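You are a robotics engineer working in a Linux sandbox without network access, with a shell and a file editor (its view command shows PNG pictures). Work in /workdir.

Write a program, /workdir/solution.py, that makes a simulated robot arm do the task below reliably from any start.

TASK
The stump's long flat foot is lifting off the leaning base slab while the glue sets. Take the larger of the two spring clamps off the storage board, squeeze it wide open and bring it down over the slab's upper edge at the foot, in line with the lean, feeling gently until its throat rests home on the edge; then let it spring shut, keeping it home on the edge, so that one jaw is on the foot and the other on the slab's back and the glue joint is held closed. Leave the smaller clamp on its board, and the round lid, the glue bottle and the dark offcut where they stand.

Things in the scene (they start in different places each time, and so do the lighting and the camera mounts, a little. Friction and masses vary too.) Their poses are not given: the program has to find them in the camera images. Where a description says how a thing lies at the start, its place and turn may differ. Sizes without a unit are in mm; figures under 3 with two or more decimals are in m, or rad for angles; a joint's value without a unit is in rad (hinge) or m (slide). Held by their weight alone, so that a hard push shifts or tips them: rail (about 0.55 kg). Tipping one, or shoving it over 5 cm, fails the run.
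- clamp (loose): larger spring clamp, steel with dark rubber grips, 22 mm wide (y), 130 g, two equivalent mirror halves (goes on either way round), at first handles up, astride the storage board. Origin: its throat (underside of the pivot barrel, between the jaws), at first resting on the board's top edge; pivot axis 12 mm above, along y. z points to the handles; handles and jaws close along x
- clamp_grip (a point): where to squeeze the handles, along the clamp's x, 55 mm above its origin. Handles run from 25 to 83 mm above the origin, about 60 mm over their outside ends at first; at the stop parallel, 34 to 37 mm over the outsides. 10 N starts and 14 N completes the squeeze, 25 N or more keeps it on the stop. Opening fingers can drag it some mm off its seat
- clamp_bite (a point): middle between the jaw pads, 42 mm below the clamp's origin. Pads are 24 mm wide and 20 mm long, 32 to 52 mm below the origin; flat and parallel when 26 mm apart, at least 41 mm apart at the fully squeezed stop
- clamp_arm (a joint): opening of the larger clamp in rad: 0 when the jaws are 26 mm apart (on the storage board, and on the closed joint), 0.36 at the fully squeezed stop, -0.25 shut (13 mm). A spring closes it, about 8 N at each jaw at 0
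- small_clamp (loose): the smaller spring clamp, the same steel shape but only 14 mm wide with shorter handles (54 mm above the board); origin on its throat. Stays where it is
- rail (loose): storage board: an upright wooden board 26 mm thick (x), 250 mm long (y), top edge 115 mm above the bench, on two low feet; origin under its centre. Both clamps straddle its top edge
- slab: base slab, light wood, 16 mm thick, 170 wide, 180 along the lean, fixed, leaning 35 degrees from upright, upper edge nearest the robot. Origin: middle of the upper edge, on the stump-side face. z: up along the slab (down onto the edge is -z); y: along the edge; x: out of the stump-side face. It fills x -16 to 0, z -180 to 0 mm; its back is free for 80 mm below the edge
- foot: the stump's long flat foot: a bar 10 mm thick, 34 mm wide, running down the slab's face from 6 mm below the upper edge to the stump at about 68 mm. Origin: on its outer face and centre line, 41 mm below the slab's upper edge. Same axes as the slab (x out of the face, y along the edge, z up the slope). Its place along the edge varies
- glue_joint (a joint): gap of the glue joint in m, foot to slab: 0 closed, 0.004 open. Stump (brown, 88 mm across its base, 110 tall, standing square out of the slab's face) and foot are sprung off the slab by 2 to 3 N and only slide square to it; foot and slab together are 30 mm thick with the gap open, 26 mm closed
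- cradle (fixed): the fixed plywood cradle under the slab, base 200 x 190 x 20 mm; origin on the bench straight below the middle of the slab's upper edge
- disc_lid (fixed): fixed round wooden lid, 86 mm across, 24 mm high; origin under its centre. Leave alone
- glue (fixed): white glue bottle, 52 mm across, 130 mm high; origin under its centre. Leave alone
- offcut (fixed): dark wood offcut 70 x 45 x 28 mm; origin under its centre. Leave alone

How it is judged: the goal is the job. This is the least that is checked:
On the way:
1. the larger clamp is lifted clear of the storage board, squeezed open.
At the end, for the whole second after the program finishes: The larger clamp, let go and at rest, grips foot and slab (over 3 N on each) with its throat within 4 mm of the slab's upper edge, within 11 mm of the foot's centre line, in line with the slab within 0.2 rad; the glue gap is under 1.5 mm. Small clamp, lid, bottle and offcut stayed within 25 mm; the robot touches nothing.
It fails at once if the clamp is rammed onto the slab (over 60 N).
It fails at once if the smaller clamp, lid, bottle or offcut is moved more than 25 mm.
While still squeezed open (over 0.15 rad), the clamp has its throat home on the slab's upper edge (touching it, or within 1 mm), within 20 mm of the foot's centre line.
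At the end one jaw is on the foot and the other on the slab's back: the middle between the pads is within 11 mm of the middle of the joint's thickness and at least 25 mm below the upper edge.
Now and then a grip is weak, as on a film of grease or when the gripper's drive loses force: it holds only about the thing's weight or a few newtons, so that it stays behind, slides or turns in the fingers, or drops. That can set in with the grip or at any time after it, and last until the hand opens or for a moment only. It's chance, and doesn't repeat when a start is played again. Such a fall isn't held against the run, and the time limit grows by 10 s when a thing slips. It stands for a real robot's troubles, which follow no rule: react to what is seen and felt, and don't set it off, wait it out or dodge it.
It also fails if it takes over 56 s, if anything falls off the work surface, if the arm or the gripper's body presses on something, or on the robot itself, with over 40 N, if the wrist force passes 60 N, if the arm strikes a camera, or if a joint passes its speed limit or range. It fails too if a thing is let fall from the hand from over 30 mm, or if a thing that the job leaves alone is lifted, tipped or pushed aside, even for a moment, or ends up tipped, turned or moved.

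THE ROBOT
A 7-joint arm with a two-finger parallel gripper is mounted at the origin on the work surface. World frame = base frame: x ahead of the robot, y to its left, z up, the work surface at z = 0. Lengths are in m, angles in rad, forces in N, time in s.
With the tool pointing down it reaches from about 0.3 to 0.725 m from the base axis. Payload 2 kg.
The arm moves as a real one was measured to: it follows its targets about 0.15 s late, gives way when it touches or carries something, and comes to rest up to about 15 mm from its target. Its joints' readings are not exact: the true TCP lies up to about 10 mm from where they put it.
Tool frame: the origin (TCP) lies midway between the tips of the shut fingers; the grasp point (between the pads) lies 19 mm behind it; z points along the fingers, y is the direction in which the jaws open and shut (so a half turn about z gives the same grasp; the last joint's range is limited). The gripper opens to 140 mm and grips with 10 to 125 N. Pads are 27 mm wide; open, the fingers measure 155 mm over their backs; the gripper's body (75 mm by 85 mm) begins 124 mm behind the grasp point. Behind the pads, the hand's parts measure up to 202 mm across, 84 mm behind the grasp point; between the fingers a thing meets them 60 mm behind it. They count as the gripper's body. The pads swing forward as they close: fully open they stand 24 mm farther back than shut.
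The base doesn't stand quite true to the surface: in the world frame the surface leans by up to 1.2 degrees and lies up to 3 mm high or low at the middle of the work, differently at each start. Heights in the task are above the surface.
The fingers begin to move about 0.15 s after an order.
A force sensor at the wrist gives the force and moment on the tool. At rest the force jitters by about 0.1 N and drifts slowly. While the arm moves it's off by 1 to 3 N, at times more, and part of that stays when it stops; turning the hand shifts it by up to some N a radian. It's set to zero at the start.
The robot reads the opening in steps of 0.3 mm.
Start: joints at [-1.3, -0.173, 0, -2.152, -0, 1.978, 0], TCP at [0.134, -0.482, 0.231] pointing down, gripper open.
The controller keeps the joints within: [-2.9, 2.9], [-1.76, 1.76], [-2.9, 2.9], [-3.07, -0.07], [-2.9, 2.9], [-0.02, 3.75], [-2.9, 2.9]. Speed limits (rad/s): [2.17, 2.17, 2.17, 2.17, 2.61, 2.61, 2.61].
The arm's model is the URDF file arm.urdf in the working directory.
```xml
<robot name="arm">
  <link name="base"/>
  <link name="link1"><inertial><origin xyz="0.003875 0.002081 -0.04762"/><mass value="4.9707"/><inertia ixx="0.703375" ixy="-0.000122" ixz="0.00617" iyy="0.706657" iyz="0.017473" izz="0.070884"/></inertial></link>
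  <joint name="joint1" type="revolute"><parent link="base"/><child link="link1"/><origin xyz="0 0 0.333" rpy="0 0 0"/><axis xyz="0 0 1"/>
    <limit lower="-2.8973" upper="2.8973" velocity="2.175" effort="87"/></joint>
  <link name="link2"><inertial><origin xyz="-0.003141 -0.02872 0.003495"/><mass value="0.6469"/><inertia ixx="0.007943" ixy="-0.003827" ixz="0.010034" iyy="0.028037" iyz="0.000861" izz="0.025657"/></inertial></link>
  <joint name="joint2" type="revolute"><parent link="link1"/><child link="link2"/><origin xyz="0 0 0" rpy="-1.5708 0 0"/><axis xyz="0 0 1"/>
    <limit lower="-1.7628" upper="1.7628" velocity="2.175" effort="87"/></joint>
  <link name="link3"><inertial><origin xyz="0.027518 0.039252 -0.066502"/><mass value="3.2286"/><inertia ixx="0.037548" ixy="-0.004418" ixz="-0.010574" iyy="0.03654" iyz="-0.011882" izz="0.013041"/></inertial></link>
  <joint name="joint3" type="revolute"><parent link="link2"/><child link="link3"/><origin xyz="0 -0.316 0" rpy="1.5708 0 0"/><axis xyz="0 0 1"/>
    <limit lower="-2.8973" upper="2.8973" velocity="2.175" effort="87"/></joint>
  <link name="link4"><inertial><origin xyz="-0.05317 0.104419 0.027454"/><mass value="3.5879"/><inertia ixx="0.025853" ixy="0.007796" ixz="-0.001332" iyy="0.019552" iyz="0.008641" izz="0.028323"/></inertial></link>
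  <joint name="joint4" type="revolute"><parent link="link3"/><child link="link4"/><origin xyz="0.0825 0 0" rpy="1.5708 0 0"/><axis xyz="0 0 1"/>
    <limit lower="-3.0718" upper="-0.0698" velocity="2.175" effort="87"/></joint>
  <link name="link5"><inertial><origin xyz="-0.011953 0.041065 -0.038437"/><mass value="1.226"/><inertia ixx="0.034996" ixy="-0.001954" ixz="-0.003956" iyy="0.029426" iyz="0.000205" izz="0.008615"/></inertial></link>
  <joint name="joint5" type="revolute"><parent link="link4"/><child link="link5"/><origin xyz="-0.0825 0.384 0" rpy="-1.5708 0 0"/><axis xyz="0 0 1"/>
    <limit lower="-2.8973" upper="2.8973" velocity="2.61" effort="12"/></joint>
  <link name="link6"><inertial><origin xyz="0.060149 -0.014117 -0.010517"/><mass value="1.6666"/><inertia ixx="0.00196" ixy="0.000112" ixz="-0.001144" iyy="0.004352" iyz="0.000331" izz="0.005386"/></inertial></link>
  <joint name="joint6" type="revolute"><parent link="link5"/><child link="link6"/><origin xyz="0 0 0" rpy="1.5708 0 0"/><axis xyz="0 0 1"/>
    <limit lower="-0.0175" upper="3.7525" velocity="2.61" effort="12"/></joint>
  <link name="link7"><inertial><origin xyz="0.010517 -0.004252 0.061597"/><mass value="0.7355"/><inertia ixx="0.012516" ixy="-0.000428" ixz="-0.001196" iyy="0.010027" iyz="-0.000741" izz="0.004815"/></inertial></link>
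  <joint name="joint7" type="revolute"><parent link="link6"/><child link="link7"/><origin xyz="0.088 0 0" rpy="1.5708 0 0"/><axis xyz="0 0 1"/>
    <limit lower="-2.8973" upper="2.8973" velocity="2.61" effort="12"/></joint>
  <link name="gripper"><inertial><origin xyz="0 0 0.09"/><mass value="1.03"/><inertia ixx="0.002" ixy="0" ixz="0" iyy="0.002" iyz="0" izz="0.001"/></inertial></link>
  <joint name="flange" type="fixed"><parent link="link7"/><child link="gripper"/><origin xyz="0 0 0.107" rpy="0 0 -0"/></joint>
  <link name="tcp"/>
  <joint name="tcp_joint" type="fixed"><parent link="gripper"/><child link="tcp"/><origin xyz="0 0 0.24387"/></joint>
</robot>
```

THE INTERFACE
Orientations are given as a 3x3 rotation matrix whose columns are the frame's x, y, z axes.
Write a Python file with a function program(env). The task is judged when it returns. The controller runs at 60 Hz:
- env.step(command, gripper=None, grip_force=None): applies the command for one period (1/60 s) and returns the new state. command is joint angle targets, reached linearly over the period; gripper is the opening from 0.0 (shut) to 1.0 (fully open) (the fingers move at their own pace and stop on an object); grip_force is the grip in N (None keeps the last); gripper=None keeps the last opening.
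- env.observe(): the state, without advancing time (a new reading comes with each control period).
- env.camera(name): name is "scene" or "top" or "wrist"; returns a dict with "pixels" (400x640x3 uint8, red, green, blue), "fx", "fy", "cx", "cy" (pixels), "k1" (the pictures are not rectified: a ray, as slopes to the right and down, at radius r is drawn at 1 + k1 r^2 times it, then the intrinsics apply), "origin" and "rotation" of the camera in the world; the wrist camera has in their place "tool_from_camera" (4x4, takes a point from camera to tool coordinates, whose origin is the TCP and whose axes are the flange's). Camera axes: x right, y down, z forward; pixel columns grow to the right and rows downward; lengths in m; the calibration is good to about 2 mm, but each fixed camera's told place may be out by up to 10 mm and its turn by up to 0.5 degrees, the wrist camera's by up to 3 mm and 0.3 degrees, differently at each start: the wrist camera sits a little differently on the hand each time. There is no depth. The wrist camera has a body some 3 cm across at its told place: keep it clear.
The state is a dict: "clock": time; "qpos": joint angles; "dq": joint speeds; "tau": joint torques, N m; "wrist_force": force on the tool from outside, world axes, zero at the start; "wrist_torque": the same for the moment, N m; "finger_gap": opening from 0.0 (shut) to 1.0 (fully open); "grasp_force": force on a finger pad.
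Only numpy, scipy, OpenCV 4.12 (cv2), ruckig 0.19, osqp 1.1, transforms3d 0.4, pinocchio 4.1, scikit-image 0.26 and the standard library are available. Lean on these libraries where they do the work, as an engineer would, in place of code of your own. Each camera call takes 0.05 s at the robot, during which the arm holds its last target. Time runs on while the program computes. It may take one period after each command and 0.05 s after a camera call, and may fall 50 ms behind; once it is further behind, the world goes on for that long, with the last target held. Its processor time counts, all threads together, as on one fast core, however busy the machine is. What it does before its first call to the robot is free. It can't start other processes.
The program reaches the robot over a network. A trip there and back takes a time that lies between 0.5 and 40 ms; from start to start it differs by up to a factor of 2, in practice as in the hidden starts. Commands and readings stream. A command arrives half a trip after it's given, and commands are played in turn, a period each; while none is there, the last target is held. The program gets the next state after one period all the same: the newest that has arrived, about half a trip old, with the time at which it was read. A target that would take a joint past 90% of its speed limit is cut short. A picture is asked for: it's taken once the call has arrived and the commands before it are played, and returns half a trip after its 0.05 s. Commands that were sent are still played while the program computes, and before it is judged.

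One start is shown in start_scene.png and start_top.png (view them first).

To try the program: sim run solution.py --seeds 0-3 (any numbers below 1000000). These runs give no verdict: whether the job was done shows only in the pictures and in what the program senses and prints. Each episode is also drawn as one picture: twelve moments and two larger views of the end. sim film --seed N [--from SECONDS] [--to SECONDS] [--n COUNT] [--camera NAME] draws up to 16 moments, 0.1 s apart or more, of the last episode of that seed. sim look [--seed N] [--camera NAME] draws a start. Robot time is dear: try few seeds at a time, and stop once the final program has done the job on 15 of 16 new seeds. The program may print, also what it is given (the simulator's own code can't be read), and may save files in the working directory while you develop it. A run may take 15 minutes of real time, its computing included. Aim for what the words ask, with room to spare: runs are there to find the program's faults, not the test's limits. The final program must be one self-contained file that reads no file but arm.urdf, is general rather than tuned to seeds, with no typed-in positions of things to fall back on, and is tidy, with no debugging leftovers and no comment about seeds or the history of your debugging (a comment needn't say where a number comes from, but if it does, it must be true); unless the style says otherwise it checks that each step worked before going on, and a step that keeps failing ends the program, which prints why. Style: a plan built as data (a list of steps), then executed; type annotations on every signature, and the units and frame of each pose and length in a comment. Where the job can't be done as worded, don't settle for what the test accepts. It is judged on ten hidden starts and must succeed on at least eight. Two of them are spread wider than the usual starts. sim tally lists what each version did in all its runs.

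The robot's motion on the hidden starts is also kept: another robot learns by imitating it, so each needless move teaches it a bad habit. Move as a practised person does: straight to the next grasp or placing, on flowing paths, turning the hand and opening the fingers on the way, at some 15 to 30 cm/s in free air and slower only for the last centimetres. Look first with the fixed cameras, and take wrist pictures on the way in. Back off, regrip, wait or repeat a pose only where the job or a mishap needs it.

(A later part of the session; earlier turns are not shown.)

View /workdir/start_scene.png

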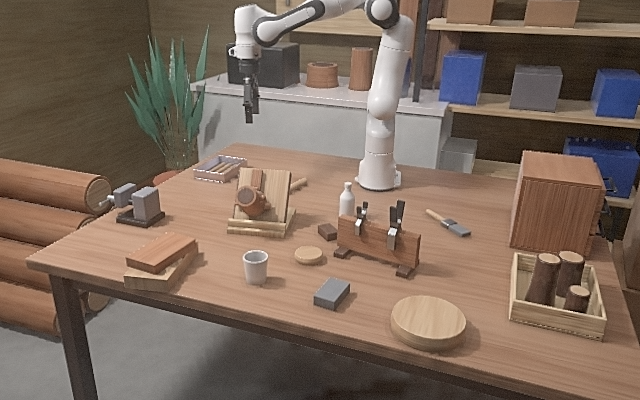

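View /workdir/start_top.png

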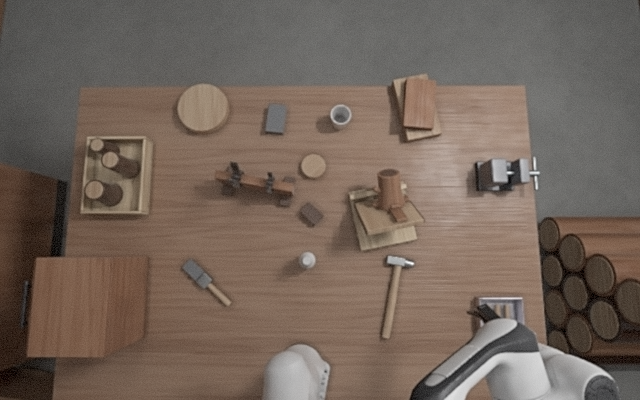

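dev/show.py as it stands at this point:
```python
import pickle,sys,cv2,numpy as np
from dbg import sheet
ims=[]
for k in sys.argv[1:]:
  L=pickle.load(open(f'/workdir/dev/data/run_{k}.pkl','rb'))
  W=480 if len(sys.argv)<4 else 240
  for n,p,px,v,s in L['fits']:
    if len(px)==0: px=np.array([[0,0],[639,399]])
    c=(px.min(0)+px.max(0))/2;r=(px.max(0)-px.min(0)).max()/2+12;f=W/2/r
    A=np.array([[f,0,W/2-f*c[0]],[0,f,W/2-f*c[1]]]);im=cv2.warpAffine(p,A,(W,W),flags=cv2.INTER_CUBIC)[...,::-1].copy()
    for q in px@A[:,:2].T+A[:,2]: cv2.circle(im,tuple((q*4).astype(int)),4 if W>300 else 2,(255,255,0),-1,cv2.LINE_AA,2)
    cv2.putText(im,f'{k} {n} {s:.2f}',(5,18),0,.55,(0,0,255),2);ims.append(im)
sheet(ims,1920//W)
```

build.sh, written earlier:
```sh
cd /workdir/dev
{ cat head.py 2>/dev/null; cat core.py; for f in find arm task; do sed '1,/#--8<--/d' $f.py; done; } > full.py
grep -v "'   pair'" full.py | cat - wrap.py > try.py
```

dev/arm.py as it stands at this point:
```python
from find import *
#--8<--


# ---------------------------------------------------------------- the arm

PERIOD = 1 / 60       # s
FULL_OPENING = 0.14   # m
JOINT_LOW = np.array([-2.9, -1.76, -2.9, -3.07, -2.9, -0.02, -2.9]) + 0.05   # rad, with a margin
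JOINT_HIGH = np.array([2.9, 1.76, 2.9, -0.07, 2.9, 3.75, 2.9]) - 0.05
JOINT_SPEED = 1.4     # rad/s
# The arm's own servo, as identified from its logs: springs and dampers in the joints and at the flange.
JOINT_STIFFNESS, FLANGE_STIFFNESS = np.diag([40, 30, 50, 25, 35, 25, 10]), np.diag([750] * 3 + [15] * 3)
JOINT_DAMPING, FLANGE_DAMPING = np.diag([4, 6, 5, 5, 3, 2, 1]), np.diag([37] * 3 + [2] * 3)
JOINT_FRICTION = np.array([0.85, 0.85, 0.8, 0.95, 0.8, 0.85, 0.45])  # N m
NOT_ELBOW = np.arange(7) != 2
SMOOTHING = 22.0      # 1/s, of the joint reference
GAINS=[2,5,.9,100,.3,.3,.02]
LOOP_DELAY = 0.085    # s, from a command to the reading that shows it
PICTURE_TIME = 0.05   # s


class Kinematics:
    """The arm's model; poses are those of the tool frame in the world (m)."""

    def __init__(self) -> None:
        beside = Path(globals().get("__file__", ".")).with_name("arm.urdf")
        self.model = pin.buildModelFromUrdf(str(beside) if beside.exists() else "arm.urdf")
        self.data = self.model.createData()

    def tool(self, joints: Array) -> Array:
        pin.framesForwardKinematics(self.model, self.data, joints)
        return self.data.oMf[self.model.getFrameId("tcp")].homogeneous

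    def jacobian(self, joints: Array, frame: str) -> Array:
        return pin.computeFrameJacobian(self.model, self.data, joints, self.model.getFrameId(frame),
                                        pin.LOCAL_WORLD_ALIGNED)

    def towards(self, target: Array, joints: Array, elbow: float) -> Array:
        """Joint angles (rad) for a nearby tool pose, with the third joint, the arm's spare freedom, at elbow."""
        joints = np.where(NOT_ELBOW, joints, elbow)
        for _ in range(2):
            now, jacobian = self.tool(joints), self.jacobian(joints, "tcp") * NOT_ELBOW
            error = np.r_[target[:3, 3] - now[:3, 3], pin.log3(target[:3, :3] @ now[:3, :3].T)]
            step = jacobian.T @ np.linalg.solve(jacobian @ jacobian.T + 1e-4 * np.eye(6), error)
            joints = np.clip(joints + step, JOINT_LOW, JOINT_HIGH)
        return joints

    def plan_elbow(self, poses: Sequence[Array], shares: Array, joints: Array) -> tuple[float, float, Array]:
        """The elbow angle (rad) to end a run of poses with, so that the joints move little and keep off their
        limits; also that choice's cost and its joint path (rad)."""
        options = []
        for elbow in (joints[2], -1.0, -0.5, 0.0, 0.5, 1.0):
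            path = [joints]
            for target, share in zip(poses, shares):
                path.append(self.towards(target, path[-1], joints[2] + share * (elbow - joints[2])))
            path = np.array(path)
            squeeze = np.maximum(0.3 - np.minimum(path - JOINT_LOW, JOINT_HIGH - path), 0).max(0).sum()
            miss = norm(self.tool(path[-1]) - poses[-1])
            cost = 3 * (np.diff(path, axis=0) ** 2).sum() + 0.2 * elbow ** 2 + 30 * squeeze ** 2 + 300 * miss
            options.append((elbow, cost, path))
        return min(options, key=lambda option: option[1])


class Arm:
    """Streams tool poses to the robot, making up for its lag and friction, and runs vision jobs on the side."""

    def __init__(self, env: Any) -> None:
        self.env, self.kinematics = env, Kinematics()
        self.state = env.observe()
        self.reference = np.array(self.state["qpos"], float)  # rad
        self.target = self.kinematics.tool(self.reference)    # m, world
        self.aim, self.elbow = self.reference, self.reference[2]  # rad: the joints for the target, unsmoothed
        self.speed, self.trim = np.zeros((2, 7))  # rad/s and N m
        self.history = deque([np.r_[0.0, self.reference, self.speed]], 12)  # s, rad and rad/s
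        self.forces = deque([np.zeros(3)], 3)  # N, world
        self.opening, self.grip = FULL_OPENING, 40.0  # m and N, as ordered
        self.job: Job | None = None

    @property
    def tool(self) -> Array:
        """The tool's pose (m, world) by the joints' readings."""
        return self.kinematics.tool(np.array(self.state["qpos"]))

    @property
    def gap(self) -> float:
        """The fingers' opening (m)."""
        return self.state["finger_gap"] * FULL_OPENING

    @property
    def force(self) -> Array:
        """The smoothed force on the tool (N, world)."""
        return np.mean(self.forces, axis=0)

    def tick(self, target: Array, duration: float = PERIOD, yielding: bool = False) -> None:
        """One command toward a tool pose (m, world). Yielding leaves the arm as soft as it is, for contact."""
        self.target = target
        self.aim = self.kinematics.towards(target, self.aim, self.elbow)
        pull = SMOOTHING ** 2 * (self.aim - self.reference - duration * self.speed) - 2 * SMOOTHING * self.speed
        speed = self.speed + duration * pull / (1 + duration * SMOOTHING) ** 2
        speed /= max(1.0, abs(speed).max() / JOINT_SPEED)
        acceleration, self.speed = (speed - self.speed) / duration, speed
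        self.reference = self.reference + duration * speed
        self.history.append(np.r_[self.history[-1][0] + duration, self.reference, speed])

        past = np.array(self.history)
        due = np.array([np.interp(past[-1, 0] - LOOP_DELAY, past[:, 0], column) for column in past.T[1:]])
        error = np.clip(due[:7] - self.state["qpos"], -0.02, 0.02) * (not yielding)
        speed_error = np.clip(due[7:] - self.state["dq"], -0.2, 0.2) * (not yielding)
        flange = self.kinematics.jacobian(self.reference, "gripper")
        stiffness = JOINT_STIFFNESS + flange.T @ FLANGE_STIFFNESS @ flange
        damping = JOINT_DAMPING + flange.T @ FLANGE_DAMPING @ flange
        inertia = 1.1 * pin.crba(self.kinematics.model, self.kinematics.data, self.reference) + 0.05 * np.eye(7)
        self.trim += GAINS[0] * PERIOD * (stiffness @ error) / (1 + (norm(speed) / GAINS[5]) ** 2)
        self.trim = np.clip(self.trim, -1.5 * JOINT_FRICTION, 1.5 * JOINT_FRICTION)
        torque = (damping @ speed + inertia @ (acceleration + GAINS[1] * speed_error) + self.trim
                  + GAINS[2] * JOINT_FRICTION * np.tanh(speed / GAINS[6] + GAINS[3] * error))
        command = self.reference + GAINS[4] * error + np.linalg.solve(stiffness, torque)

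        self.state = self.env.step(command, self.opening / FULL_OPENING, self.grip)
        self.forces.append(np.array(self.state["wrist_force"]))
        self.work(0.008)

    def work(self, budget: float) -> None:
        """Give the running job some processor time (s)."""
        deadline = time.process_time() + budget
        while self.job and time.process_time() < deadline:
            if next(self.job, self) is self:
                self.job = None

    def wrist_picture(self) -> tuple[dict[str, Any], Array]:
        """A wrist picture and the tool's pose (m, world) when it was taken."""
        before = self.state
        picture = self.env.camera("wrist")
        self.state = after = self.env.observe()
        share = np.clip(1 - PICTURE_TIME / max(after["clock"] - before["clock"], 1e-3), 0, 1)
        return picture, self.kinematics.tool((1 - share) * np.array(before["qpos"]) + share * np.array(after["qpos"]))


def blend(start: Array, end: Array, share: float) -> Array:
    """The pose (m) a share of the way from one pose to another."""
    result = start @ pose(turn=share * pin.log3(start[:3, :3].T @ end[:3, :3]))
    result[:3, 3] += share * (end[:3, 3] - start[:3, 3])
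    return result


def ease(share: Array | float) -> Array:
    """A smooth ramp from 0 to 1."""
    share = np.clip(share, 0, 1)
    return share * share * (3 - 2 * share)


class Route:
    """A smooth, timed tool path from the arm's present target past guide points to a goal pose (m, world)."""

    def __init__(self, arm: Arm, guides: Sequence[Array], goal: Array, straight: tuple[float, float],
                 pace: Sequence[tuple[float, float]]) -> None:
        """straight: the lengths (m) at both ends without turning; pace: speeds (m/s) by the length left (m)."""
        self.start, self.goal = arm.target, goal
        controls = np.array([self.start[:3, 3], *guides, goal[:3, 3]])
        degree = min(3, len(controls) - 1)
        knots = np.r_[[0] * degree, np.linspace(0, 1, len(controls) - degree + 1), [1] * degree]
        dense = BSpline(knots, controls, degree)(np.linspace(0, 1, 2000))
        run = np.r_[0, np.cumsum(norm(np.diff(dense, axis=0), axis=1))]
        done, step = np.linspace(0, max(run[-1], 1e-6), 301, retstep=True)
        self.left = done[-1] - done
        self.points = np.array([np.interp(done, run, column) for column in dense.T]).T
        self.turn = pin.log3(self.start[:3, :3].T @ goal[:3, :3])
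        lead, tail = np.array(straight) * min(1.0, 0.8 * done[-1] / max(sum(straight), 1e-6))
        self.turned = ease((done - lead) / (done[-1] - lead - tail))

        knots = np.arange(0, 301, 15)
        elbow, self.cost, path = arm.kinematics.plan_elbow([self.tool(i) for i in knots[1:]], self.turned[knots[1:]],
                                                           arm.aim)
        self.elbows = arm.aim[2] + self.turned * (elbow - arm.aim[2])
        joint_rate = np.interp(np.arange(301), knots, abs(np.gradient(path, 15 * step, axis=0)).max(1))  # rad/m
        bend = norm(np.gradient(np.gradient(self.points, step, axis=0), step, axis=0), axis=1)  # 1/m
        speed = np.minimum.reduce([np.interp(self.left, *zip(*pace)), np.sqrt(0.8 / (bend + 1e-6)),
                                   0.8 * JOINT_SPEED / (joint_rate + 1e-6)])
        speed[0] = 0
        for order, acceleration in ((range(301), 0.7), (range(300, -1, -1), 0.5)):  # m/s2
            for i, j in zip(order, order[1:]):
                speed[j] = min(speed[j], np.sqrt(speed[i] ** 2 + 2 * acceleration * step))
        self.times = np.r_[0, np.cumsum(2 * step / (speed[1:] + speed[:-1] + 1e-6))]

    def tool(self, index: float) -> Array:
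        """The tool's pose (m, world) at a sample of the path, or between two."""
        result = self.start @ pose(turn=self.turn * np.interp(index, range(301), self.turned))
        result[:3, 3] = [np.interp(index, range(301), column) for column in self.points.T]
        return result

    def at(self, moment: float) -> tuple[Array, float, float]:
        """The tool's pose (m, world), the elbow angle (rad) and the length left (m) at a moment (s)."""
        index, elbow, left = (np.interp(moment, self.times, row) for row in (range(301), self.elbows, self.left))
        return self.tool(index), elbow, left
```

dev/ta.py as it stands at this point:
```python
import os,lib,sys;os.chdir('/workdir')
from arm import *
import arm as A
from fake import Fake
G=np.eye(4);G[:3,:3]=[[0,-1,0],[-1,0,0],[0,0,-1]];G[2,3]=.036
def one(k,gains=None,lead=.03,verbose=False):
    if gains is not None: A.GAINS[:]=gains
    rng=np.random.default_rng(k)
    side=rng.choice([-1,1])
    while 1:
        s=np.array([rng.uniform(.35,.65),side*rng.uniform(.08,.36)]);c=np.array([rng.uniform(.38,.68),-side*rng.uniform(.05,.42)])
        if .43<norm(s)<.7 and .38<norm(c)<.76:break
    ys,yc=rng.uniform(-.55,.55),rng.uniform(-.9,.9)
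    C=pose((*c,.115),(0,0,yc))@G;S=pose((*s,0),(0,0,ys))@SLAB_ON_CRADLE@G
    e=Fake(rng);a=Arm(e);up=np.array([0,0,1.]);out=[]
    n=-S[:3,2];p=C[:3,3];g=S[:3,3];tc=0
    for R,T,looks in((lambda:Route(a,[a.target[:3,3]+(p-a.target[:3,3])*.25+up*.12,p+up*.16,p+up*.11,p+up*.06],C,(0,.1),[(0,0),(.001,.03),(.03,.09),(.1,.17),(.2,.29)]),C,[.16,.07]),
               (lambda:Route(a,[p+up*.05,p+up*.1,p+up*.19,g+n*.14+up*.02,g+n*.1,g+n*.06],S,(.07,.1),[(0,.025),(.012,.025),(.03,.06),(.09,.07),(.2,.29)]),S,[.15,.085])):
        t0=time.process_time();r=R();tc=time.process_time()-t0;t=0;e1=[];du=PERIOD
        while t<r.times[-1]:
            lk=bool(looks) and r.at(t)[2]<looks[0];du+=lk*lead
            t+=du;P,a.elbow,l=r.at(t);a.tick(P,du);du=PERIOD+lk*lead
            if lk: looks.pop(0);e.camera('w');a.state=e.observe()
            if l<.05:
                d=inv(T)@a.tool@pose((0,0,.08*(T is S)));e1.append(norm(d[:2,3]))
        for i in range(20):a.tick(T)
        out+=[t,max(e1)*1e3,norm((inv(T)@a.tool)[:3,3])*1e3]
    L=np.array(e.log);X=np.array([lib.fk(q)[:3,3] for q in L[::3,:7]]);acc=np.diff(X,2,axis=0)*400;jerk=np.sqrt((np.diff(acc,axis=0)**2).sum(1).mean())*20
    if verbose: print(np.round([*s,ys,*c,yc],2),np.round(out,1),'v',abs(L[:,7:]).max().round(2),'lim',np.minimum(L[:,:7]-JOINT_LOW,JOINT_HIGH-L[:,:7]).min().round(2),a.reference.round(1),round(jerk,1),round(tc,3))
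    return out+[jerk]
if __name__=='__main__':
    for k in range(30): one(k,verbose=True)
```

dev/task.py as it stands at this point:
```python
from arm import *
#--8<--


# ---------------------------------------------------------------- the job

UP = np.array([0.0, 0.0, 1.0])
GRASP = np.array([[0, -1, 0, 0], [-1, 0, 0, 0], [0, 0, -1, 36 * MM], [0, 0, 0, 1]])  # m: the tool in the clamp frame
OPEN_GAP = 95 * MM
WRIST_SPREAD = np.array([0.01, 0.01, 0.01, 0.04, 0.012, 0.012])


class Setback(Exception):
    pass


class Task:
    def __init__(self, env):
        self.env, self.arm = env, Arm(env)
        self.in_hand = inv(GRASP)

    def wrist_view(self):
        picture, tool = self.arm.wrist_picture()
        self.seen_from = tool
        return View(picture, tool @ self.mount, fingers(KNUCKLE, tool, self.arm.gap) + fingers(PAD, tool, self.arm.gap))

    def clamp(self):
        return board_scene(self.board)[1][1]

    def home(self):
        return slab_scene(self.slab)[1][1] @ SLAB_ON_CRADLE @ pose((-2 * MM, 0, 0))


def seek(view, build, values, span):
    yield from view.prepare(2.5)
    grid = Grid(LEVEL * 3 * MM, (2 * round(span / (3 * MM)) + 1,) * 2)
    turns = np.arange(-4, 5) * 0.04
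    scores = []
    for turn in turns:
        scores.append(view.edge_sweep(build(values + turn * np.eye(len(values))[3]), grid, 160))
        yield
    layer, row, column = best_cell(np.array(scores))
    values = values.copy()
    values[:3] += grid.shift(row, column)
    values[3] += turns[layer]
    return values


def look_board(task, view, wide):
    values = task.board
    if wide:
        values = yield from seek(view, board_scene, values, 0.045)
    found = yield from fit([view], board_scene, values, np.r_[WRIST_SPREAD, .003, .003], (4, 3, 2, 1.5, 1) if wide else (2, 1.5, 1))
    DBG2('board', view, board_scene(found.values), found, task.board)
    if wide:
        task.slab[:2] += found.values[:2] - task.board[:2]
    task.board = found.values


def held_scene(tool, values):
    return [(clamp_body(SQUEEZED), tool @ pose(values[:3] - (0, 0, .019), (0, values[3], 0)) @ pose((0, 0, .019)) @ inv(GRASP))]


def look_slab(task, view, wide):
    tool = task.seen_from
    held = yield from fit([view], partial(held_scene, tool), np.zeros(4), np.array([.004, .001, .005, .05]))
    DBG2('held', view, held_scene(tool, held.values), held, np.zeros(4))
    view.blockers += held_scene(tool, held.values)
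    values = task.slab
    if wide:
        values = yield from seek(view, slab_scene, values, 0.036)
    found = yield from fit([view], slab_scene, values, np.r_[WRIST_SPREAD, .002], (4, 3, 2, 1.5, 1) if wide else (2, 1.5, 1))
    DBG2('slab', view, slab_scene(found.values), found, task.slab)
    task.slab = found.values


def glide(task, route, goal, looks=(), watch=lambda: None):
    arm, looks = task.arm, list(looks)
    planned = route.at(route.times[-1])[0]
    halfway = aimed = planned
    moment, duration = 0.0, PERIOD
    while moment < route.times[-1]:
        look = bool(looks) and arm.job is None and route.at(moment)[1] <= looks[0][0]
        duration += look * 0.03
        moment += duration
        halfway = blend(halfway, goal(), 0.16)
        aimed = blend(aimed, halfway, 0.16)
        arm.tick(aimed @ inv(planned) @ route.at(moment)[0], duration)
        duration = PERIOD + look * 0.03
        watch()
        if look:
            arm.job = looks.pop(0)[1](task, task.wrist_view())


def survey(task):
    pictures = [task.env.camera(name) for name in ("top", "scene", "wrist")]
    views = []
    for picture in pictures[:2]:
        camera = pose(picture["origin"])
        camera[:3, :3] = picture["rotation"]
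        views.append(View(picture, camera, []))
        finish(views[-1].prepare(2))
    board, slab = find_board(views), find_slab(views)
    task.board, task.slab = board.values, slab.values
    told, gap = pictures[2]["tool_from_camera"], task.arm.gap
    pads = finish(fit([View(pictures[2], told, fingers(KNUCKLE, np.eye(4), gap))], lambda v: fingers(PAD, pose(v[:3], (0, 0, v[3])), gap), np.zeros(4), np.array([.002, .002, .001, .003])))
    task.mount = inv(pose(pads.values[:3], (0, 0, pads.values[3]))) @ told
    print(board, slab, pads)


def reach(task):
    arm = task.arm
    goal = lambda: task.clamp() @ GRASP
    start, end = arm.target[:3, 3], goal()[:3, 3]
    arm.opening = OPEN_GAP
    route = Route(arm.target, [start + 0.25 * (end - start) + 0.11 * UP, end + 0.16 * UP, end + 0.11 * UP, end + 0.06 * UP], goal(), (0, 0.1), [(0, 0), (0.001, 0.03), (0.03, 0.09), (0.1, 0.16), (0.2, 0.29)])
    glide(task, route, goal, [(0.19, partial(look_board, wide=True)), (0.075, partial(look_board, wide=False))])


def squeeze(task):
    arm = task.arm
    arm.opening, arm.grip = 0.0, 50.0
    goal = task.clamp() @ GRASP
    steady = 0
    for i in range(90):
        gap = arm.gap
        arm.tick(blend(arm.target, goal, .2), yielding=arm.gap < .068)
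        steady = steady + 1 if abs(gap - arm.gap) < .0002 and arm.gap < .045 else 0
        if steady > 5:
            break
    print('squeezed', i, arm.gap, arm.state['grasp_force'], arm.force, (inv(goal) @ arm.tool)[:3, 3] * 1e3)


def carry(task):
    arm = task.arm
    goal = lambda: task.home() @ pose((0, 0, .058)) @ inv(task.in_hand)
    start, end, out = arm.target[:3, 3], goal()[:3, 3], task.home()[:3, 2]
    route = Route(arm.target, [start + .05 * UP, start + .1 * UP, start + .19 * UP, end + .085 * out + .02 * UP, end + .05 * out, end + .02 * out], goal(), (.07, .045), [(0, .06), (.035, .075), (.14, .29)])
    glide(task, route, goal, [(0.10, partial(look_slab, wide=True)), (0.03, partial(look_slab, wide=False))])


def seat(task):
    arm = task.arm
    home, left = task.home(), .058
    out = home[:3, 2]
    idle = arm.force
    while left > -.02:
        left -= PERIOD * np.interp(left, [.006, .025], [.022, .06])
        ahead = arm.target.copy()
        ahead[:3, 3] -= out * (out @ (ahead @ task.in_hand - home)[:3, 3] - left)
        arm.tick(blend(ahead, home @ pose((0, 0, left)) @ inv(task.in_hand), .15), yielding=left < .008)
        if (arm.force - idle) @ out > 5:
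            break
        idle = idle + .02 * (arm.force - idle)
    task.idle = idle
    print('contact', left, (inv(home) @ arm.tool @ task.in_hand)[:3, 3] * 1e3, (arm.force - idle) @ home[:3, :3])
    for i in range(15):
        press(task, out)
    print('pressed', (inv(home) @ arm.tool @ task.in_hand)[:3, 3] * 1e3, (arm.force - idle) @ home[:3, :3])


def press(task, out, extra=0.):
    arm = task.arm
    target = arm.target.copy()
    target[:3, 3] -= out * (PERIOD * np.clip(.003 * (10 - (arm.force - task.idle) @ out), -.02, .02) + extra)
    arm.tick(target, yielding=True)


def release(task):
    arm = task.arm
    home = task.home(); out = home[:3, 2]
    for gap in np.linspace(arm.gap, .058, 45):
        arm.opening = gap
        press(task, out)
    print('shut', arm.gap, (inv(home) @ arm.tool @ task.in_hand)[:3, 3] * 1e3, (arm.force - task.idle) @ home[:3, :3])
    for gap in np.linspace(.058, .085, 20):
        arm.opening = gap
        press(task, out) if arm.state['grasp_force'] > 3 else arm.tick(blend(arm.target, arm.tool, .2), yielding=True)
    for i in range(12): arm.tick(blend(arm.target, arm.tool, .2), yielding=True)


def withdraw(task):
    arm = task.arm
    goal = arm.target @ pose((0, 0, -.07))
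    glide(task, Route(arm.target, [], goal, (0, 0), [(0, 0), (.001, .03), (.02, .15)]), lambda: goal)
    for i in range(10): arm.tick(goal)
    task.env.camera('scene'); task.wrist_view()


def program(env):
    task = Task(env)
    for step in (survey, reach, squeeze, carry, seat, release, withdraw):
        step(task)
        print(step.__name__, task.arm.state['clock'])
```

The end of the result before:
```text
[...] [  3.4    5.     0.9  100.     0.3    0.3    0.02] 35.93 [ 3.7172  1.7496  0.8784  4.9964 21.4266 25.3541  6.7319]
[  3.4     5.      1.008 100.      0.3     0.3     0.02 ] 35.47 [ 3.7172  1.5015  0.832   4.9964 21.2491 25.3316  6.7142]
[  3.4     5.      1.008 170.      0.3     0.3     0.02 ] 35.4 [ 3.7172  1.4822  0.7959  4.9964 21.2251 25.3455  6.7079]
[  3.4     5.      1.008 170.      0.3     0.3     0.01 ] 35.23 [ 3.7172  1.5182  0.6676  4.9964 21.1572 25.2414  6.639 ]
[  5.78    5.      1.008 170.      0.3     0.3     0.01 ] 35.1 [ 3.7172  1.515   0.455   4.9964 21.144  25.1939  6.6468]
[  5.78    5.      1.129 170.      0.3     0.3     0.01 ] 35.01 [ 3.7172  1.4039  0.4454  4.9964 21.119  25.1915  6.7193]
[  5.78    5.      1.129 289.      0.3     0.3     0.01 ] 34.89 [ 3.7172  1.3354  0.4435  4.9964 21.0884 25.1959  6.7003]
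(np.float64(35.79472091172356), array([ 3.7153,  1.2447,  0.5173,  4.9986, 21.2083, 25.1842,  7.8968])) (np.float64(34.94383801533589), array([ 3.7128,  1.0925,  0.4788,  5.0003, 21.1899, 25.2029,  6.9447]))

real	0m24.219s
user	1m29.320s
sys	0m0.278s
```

```bash
cd /workdir/dev; export OMP_NUM_THREADS=1 OPENBLAS_NUM_THREADS=1; python3 - <<'E'
s=open('arm.py').read()
a=s.index('    def towards');b=s.index('class Arm:')
s=s[:a]+'''    def solve(self, target: Array, joints: Array, posture: Array, margin: float = 0.12, rounds: int = 2) -> Array:
        """Joint angles (rad) for a tool pose: near a posture and, where they can be, a margin inside their limits."""
        for _ in range(rounds):
            now, jacobian = self.tool(joints), self.jacobian(joints, "tcp")
            error = np.r_[target[:3, 3] - now[:3, 3], pin.log3(target[:3, :3] @ now[:3, :3].T)]
            intrusion = np.clip(joints, JOINT_LOW + margin, JOINT_HIGH - margin) - joints
            wall = 60 * abs(intrusion) / margin ** 2
            step = np.linalg.solve(2e4 * jacobian.T @ jacobian + np.diag(3 + 2 * wall),
                                   2e4 * jacobian.T @ error + posture - joints + wall * intrusion)
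            joints = np.clip(joints + step / max(1.0, abs(step).max() / 0.4), JOINT_LOW, JOINT_HIGH)
        return joints

    def posture(self, target: Array) -> tuple[Array, float]:
        """The most relaxed joint angles (rad) for a tool pose, and their strain: lower is better."""
        bearing = np.arctan2(target[1, 3], target[0, 3])
        options = []
        for twist in (-1.5, 1.5):
            relaxed = np.array([bearing, 0, 0, -2.1, 0, 2.2, twist])
            joints = self.solve(target, relaxed, relaxed, 0.5, 30)
            crowding = np.maximum(0.5 - np.minimum(joints - JOINT_LOW, JOINT_HIGH - joints), 0)
            strain = (norm((joints - relaxed)[:6]) ** 2 + 30 * crowding @ crowding
                      + 100 * norm(self.tool(joints) - target))
            options.append((joints, strain))
        return min(options, key=lambda option: option[1])


'''+s[b:]
s=s.replace('self.kinematics.towards(target, self.aim, self.elbow)','self.kinematics.solve(target, self.aim, self.posture)')
s=s.replace('self.aim, self.elbow = self.reference, self.reference[2]  # rad: the joints for the target, unsmoothed','self.aim = self.posture = self.reference  # rad: the unsmoothed joints for the target, and those to stay near')
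s=s.replace('NOT_ELBOW = np.arange(7) != 2\n','').replace('GAINS=[2,5,.9,100,.3,.3,.02]','GAINS=[3.4,5,.95,170,.3,.3,.012]')
a=s.index('        self.turn = pin.log3');b=s.index('        bend =')
s=s[:a]+'''        lead, tail = np.array(straight) * min(1.0, 0.8 * done[-1] / max(sum(straight), 1e-6))
        self.turned = ease((done - lead) / (done[-1] - lead - tail))

        self.postures = arm.posture, arm.kinematics.posture(goal)[0] if guides else arm.posture
        short = pin.log3(self.start[:3, :3].T @ goal[:3, :3])
        midway = self.start[:3, :3].T @ arm.kinematics.tool(np.mean(self.postures, axis=0))[:3, :3]
        self.turn = max((short, short * (1 - 2 * np.pi / max(norm(short), 1e-9))),
                        key=lambda turn: np.trace(pin.exp3(turn / 2).T @ midway))
        path = [arm.aim]
        for index in range(10, 301, 10):
            tool, posture = self.sample(index)
            path.append(arm.kinematics.solve(tool, path[-1], posture, rounds=4))
        joint_rate = np.interp(range(301), range(0, 301, 10), abs(np.gradient(path, 10 * step, axis=0)).max(1))
'''+s[b:]
a=s.index('    def tool(self, index')
s=s[:a]+'''    def sample(self, index: float) -> tuple[Array, Array]:
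        """The tool's pose (m, world) and the posture (rad) at a sample of the path, or between two."""
        turned = np.interp(index, range(301), self.turned)
        tool = self.start @ pose(turn=self.turn * turned)
        tool[:3, 3] = [np.interp(index, range(301), column) for column in self.points.T]
        return tool, self.postures[0] + turned * (self.postures[1] - self.postures[0])

    def at(self, moment: float) -> tuple[Array, Array, float]:
        """The tool's pose (m, world), the posture (rad) and the length left (m) at a moment (s)."""
        return *self.sample(np.interp(moment, self.times, range(301))), np.interp(moment, self.times, self.left)
'''
open('arm.py','w').write(s)
s=open('ta.py').read()
s=s.replace('a.elbow','a.posture').replace("    n=-S[:3,2]","""    def cost(H):
        (q1,c1),(q2,c2)=a.kinematics.posture(C@H),a.kinematics.posture(S@H);return c1+c2+.3*(norm(q1-a.reference)**2+norm(q2-q1)**2)
    H=min((np.eye(4),pose(turn=(0,0,np.pi))),key=cost);C=C@H;S=S@H
    n=-S[:3,2]""").replace('range(30)','range(40)')
open('ta.py','w').write(s)
E
python3 ta.py
```

```text
[ 0.43  0.09  0.45  0.38 -0.35  0.19] [2.7 2.5 1.2 4.5 3.2 2.2] v 0.98 lim 0.06 [-0.8 -1.4  0.8 -3.   1.4  1.8  0.3] 3.6 0.008
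[ 0.64 -0.12 -0.08  0.66  0.17  0.59] [4.6 2.3 0.8 4.3 1.2 0.6] v 1.15 lim 0.43 [-0.1 -0.2 -0.1 -2.5  0.2  3.   1.2] 3.1 0.008
[ 0.44  0.31  0.25  0.41 -0.27 -0.56] [3.1 0.6 0.4 5.  0.6 0.5] v 1.13 lim 0.22 [ 0.5 -0.5  0.2 -2.8 -0.4  2.8  2.4] 2.8 0.008
[ 0.42  0.3  -0.07  0.55 -0.08 -0.04] [3.8 1.1 0.8 4.7 0.5 0.2] v 1.13 lim 0.38 [ 1.  -0.4 -0.1 -2.6 -0.8  2.4 -0. ] 2.9 0.008
[ 0.5   0.35 -0.14  0.4  -0.27  0.54] [2.9 1.9 0.8 5.3 0.4 0.2] v 1.1 lim 0.44 [-0.6 -0.6  1.4 -2.4  0.2  2.6  2.4] 2.8 0.008
[ 0.59  0.22 -0.13  0.47 -0.07 -0.16] [3.6 1.9 0.8 4.2 0.9 0.6] v 1.13 lim 0.56 [ 0.3 -0.2  0.2 -2.4 -0.7  2.7 -0.4] 3.4 0.008
[ 0.45 -0.18  0.15  0.49  0.42  0.31] [5.1 0.8 0.5 5.3 0.3 0.4] v 1.04 lim 0.16 [-0.1 -0.7 -0.6 -2.9  0.1  2.7 -2.4] 3.2 0.008
[ 0.62  0.3   0.41  0.45 -0.16 -0.89] [3.3 1.8 1.1 4.6 1.  0.8] v 1.03 lim 0.52 [ 0.4 -0.1  0.  -2.4 -0.1  3.  -1.4] 2.9 0.008
[ 0.65  0.17 -0.12  0.62 -0.37 -0.11] [3.8 2.  0.4 5.1 0.3 0.6] v 1.18 lim 0.59 [ 0.2 -0.1  0.1 -2.4 -0.7  2.8 -0.5] 3.6 0.008
[ 0.44 -0.25  0.46  0.61  0.31  0.65] [4.9 2.7 1.2 5.4 0.5 0.5] v 1.16 lim 0.51 [-0.8 -0.3 -0.1 -2.5  0.7  2.2 -0.2] 3.2 0.008
[ 0.41  0.31 -0.4   0.42 -0.24  0.34] [3.9 2.1 0.9 5.6 0.6 0.4] v 1.14 lim 0.43 [ 0.9 -0.2  0.1 -2.4 -0.7  2.2  0.2] 3.0 0.008
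[ 0.5  -0.25  0.47  0.39  0.1  -0.77] [4.2 0.7 0.7 5.2 0.4 0.4] v 1.13 lim 0.42 [-0.7 -0.2 -0.1 -2.4  0.7  2.3 -0.1] 2.8 0.008
[ 0.63  0.13 -0.3   0.43 -0.18  0.31] [3.9 0.7 0.4 4.7 1.  0.7] v 1.14 lim 0.57 [ 0.3 -0.1 -0.  -2.4 -0.8  2.6 -0.3] 3.1 0.008
[ 0.61  0.31  0.49  0.46 -0.08  0.2 ] [3.5 0.5 0.5 4.3 0.7 0.5] v 0.88 lim 0.52 [ 0.5 -0.1 -0.  -2.4  0.1  3.   1.5] 3.0 0.008
[ 0.46 -0.28  0.05  0.64  0.29  0.47] [4.9 2.9 0.9 5.3 1.4 0.9] v 1.17 lim 0.37 [-0.9 -0.4  0.1 -2.6  0.9  2.5  0.1] 3.2 0.008
[ 0.59  0.18 -0.39  0.39 -0.26  0.39] [2.9 2.2 0.7 4.8 1.1 0.1] v 1.13 lim 0.45 [-0.8 -0.5  1.3 -2.4  0.1  2.7  2.4] 3.3 0.008
[ 0.48  0.11 -0.53  0.48 -0.28  0.67] [3.1 2.7 1.1 4.9 1.8 0.5] v 1.13 lim 0.29 [-0.4 -0.8  1.  -2.7  0.3  2.5  2.4] 3.4 0.008
[ 0.4   0.24 -0.13  0.49 -0.13 -0.13] [3.6 2.1 0.7 4.7 0.3 0.3] v 1.13 lim 0.22 [ 0.9 -0.6 -0.1 -2.8 -0.8  2.4 -0.1] 3.2 0.008
[ 0.57  0.16  0.07  0.4  -0.41  0.26] [2.7 2.7 1.  5.1 1.1 0.8] v 1.06 lim 0.3 [ 0.2 -0.4  0.1 -2.7 -0.4  2.9  2.1] 3.3 0.008
[ 0.63  0.16  0.24  0.4  -0.16  0.51] [3.2 2.3 0.7 4.3 0.7 0.7] v 0.94 lim 0.43 [ 0.2 -0.2  0.  -2.5 -0.   3.   1.6] 3.0 0.008
[ 0.49  0.11 -0.47  0.54 -0.2  -0.72] [3.4 1.7 1.  4.4 0.5 0.8] v 1.11 lim 0.31 [ 0.2 -0.5  0.3 -2.7 -0.6  2.5 -0.2] 2.7 0.008
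[ 0.53 -0.28  0.53  0.41  0.28 -0.14] [4.5 1.7 0.5 5.5 0.9 0.4] v 1.13 lim 0.54 [-0.7 -0.  -0.1 -2.2  0.7  2.2 -0.2] 2.7 0.008
[ 0.52  0.25 -0.19  0.4  -0.23 -0.51] [3.3 1.4 0.4 4.8 1.  0.7] v 1.14 lim 0.44 [ 0.6 -0.3  0.  -2.5 -0.8  2.5 -0.1] 2.9 0.008
[ 0.54 -0.12  0.39  0.41  0.29 -0.54] [4.6 1.2 0.8 4.9 0.5 0.3] v 1.13 lim 0.37 [ 0.5 -0.6 -0.9 -2.7 -0.   2.7 -2.4] 2.9 0.008
[ 0.47 -0.24  0.08  0.53  0.26  0.67] [4.6 1.4 0.7 4.9 1.4 0.8] v 0.91 lim 0.31 [-0.5 -0.5 -0.2 -2.7  0.7  2.6  0.3] 2.6 0.008
[ 0.41  0.36 -0.3   0.62 -0.09  0.48] [4.2 2.9 1.2 5.4 0.3 0.5] v 1.14 lim 0.61 [ 0.9 -0.2  0.1 -2.4 -0.7  2.2  0.2] 3.1 0.008
[ 0.42  0.1   0.05  0.59 -0.35  0.24] [3.4 2.7 0.9 5.2 4.9 5. ] v 1.16 lim 0.03 [ 1.2 -1.5 -0.8 -3.  -1.4  1.8  2.7] 3.6 0.009
[ 0.44 -0.11  0.32  0.48  0.39 -0.88] [5.  2.3 0.9 5.1 0.4 0.4] v 1.13 lim 0.17 [ 0.4 -1.3 -1.1 -2.9 -0.9  2.3 -1.8] 3.1 0.008
[ 0.62  0.29 -0.19  0.39 -0.07  0.68] [4.  2.8 1.1 4.9 1.4 0.9] v 1.14 lim 0.42 [ 0.5  0.   0.1 -2.2 -0.8  2.5 -0.2] 2.9 0.008
[ 0.5   0.23 -0.53  0.46 -0.1  -0.19] [3.6 1.1 0.6 4.6 0.8 0.3] v 1.14 lim 0.62 [ 0.6 -0.2  0.1 -2.4 -0.7  2.2  0.2] 3.3 0.009
[ 0.48 -0.11  0.4   0.56  0.34 -0.31] [4.9 1.2 0.8 4.9 1.8 0.8] v 1.15 lim 0.21 [ 0.3 -0.8 -0.8 -2.8 -0.2  2.6 -2.3] 2.8 0.008
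[ 0.37  0.27 -0.51  0.52 -0.3  -0.81] [3.3 1.9 0.4 5.4 0.3 0.5] v 1.13 lim 0.48 [ 0.9 -0.4  0.2 -2.5 -0.6  2.1  0.3] 2.9 0.008
[ 0.52  0.19  0.52  0.48 -0.3   0.84] [3.1 2.7 1.  4.7 1.1 0.9] v 0.78 lim 0.23 [ 0.1 -0.5  0.3 -2.8  0.7  2.8  0.8] 3.3 0.008
[ 0.52  0.33 -0.15  0.46 -0.27  0.46] [3.1 1.5 0.5 5.2 1.4 0.3] v 1.07 lim 0.45 [-0.6 -0.6  1.3 -2.4  0.2  2.6  2.4] 2.7 0.008
[ 0.61 -0.15  0.32  0.58  0.23  0.69] [4.6 3.3 1.  4.5 1.7 0.9] v 0.93 lim 0.6 [-0.4 -0.2 -0.  -2.4  0.8  2.6  0.3] 2.6 0.008
[ 0.49 -0.34 -0.55  0.66  0.09 -0.08] [4.4 2.  1.4 4.7 2.3 0.9] v 1.15 lim 0.29 [-0.6 -0.3 -0.1 -2.7  0.1  3.  -1.7] 2.8 0.008
[ 0.47 -0.33  0.01  0.5   0.3   0.06] [4.7 1.4 0.9 5.3 0.6 0.7] v 0.89 lim 0.39 [ 0.2 -0.6 -1.  -2.6 -0.   2.7 -2.4] 2.8 0.008
[ 0.55 -0.1  -0.05  0.59  0.17  0.87] [4.5 1.2 0.6 4.2 1.5 0.7] v 1.15 lim 0.23 [-0.5 -0.5  0.3 -2.8  0.7  2.9  0.9] 2.6 0.008
[ 0.42 -0.28 -0.51  0.57  0.4   0.6 ] [5.1 2.5 0.8 5.5 2.6 1. ] v 1.16 lim 0.14 [-1.2 -0.8  0.7 -2.9  1.1  2.6 -2.4] 3.2 0.008
[ 0.51  0.12  0.32  0.47 -0.26 -0.63] [3.3 1.3 1.  4.4 1.5 0.9] v 1.13 lim 0.18 [-0.3 -0.7  0.6 -2.8  1.   2.7 -2.4] 3.1 0.009
```

```bash
cd /workdir/dev; python3 - <<'E'
s=open('task.py').read()
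s=s.replace('Route(arm.target,','Route(arm,').replace('route.at(moment)[1] <=','route.at(moment)[2] <=')
s=s.replace("        arm.tick(aimed @ inv(planned) @ route.at(moment)[0], duration)","        tool, arm.posture, _ = route.at(moment)\n        arm.tick(aimed @ inv(planned) @ tool, duration)")
s=s.replace("return board_scene(self.board)[1][1]","return board_scene(self.board)[1][1] @ self.way").replace("pose((-2 * MM, 0, 0))","pose((-2 * MM, 0, 0)) @ self.way")
s=s.replace("    print(board, slab, pads)","""    costs = []
    for task.way in (np.eye(4), pose(turn=(0, 0, np.pi))):
        (q1, c1), (q2, c2) = (task.arm.kinematics.posture(f @ GRASP) for f in (task.clamp(), task.home()))
        costs.append((c1 + c2 + .3 * (norm(q1 - task.arm.reference) ** 2 + norm(q2 - q1) ** 2), task.way))
    task.way = min(costs, key=lambda c: c[0])[1]
    print(board.values, round(board.support,2), slab.values, round(slab.support,2), pads.values, round(pads.support,2), task.way[0,0])""")
s=s.replace("(0.19, partial(look_board","(0.165, partial(look_board").replace("(0.075, partial(look_board","(0.07, partial(look_board")
s=s.replace("        print(step.__name__, task.arm.state['clock'])\n","")
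open('task.py','w').write(s)
E
sh build.sh; cd ..; for s in 2 3 4 6; do sim run dev/try.py --seeds $s; done; cd dev; python3 show.py 2 3 4 5
```

View /workdir/dev/z.png

```text
seed 2: ran (13.14 s, 0.53 s of it while the program computed)
  peaks (forces smoothed over 0.04 s; joint_speed as a share of its limit): {'wrist_N': 19.98, 'joint_speed': 0.53}
  printed:
    [ 0.6386 -0.1098  0.     -0.2406  0.      0.     -0.0662  0.0568] 0.87 [ 0.4382  0.2191  0.     -0.0973  0.      0.      0.0035] 0.77 [ 0.002  -0.0001 -0.0015  0.0009] 0.58 -1.0
       board t=3.08 [ 0.6413 -0.1273 -0.0028 -0.2621 -0.0022 -0.0137 -0.0663  0.0566] 0.81 d=[  2.7 -17.6  -2.8 -21.5]
       board t=3.60 [ 0.6408 -0.1249 -0.0015 -0.2608 -0.0039 -0.0159 -0.0661  0.0563] 0.81 d=[-0.5  2.4  1.3  1.2]
    squeezed 31 0.031842 51.59431993961334 [-1.0094  0.3781  7.878 ] [ 0.2363  1.28   -5.8529]
       held t=7.53 [ 0.0015 -0.0007  0.0044  0.0203] 0.64 d=[ 1.5 -0.7  4.4 20.3]
       slab t=7.58 [ 0.4517  0.2209 -0.0131 -0.1166  0.0205  0.027   0.0047] 0.8 d=[ 10.8  19.4 -13.1 -19.3]
       held t=8.12 [-0.0006 -0.0013 -0.0014  0.0285] 0.64 d=[-0.6 -1.3 -1.4 28.5]
       slab t=8.13 [ 0.4476  0.221  -0.007  -0.1137  0.0294  0.0309  0.0041] 0.74 d=[-4.1  0.1  6.1  2.8]
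    contact 0.016374141812741997 [-0.1038 -0.2509 24.709 ] [0.9896 2.1911 8.4795]
    pressed [-0.2356 -0.3412 24.8719] [ 3.6021  2.7646 12.4911]
    shut 0.0522 [-1.3268 -1.7907 20.0088] [0.85   0.3932 5.7837]
    saved 2
seed 2 drawn, picture: /workdir/pics/film_21_2.png
1 run
seed 3: ran (14.59 s, 0.54 s of it while the program computed)
  peaks (forces smoothed over 0.04 s; joint_speed as a share of its limit): {'wrist_N': 13.85, 'joint_speed': 0.44}
  printed:
    [ 0.4106  0.2293  0.     -0.2422  0.      0.      0.0657 -0.0581] 0.78 [ 0.4733 -0.1955  0.      0.1998  0.      0.     -0.0046] 0.82 [-0.0005  0.     -0.0015  0.0001] 0.77 -1.0
       board t=3.85 [ 0.4273  0.2272  0.0038 -0.2723  0.0082 -0.0438  0.0656 -0.0573] 0.85 d=[ 16.8  -2.2   3.8 -30.1]
       board t=4.38 [ 0.4254  0.2314  0.0008 -0.2691  0.0062 -0.044   0.0656 -0.0581] 0.8 d=[-1.9  4.2 -3.1  3.2]
    squeezed 31 0.032364 51.83440824820245 [ 0.1572 -1.0894  6.1396] [ 2.2297  0.1885 -5.9521]
       held t=8.48 [-0.0022 -0.0009  0.0006  0.0121] 0.5 d=[-2.2 -0.9  0.6 12.1]
       slab t=8.53 [ 0.4777 -0.2017 -0.0008  0.1718 -0.0076 -0.0309 -0.0056] 0.73 d=[-12.3  -4.   -0.8 -28. ]
       held t=9.04 [-0.0023 -0.0009  0.0002  0.0149] 0.51 d=[-2.3 -0.9  0.2 14.9]
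       slab t=9.06 [ 0.4753 -0.1994 -0.0014  0.1778 -0.0065 -0.0172 -0.0063] 0.78 d=[-2.4  2.2 -0.7  5.9]
    contact 0.001816512070514976 [-1.3364  1.1401  6.049 ] [ 1.1207 -0.8519  9.081 ]
    pressed [-1.2746  1.3141  6.1207] [ 1.2074 -2.5245 10.0836]
    shut 0.052461 [-2.2458  2.0917  1.6221] [ 0.8188 -0.582   7.017 ]
    saved 3
seed 3 drawn, picture: /workdir/pics/film_22_3.png
1 run
seed 4: ran (14.59 s, 0.54 s of it while the program computed)
  peaks (forces smoothed over 0.04 s; joint_speed as a share of its limit): {'wrist_N': 10.98, 'joint_speed': 0.54}
  printed:
    [ 0.59   -0.3317  0.     -0.0146  0.      0.     -0.0717  0.0735] 0.8 [ 0.5613  0.2817  0.     -0.0997  0.      0.      0.0179] 0.76 [-0.0011  0.0004 -0.      0.0014] 0.7 -1.0
       board t=3.17 [ 0.6002 -0.3453  0.0005 -0.0288 -0.0183  0.0048 -0.0709  0.0739] 0.74 d=[ 10.2 -13.6   0.5 -14.2]
       board t=3.71 [ 0.5992 -0.3447  0.0031 -0.0408 -0.0265  0.0053 -0.0712  0.0732] 0.8 d=[ -1.    0.7   2.5 -12. ]
    squeezed 31 0.031842 51.848071217536926 [1.3822 1.1798 6.2378] [-1.2041  1.8369 -5.1841]
       held t=8.47 [ 0.0003 -0.0011 -0.001   0.0337] 0.81 d=[ 0.3 -1.1 -1.  33.7]
       slab t=8.52 [ 0.5795  0.2852  0.0097 -0.1086  0.003  -0.0076  0.0191] 0.88 d=[ 7.9 17.1  9.7 -8.8]
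       held t=9.03 [-0.0004 -0.001  -0.0023  0.0379] 0.69 d=[-0.4 -1.  -2.3 37.9]
       slab t=9.04 [ 0.578   0.2886  0.0077 -0.1044  0.0039 -0.0137  0.0194] 0.84 d=[-1.5  3.3 -2.1  4.1]
    contact 0.0014498454038483093 [ 1.1261 -0.9923  4.168 ] [1.3343 1.5316 6.6764]
    pressed [ 1.0478 -1.031   4.1916] [ 4.0668  3.2238 10.0774]
    shut 0.0522 [ 0.7724 -1.3837 -0.6814] [1.0745 0.31   5.6098]
    saved 4
seed 4 drawn, picture: /workdir/pics/film_23_4.png
1 run
seed 6: ran (13.56 s, 0.53 s of it while the program computed)
  peaks (forces smoothed over 0.04 s; joint_speed as a share of its limit): {'wrist_N': 16.52, 'joint_speed': 0.54}
  printed:
    [ 0.6154 -0.1316  0.      0.4035  0.      0.     -0.0546  0.0691] 0.82 [ 0.4419  0.1283  0.      0.0858  0.      0.     -0.0238] 0.81 [-0.0004 -0.0002 -0.0031 -0.0001] 0.71 1.0
       board t=3.03 [ 0.624  -0.1445  0.0043  0.365  -0.0114  0.0096 -0.0526  0.0696] 0.77 d=[  8.7 -12.9   4.3 -38.6]
       board t=3.56 [ 0.6227 -0.1422  0.0041  0.3666 -0.024   0.0109 -0.0535  0.0671] 0.64 d=[-1.3  2.3 -0.2  1.6]
    squeezed 31 0.031581 51.990777254104614 [-0.2172 -0.0574  6.8984] [ 1.4839 -1.6062 -6.0099]
       held t=7.57 [-0.0016  0.0002  0.007   0.0321] 0.53 d=[-1.6  0.2  7.  32.1]
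       slab t=7.62 [ 0.4626  0.1301  0.01    0.0469  0.0034 -0.0121 -0.0235] 0.76 d=[ 12.1  14.7  10.  -38.9]
       held t=8.14 [-0.0007  0.0006  0.0085  0.0369] 0.54 d=[-0.7  0.6  8.5 36.9]
       slab t=8.16 [ 0.4587  0.1337  0.0126  0.0467  0.012  -0.0059 -0.0221] 0.82 d=[-3.9  3.6  2.6 -0.2]
    contact 0.004749845403848308 [-0.7091  0.6316  8.2502] [-1.3456 -1.3461  8.3174]
    pressed [-0.6242  0.5238  8.5523] [-1.8922 -0.7164  4.9644]
    shut 0.0522 [0.8315 2.7698 3.1269] [-0.2756 -0.7744  6.5179]
    saved 5
seed 6 drawn, picture: /workdir/pics/film_24_6.png
1 run
```

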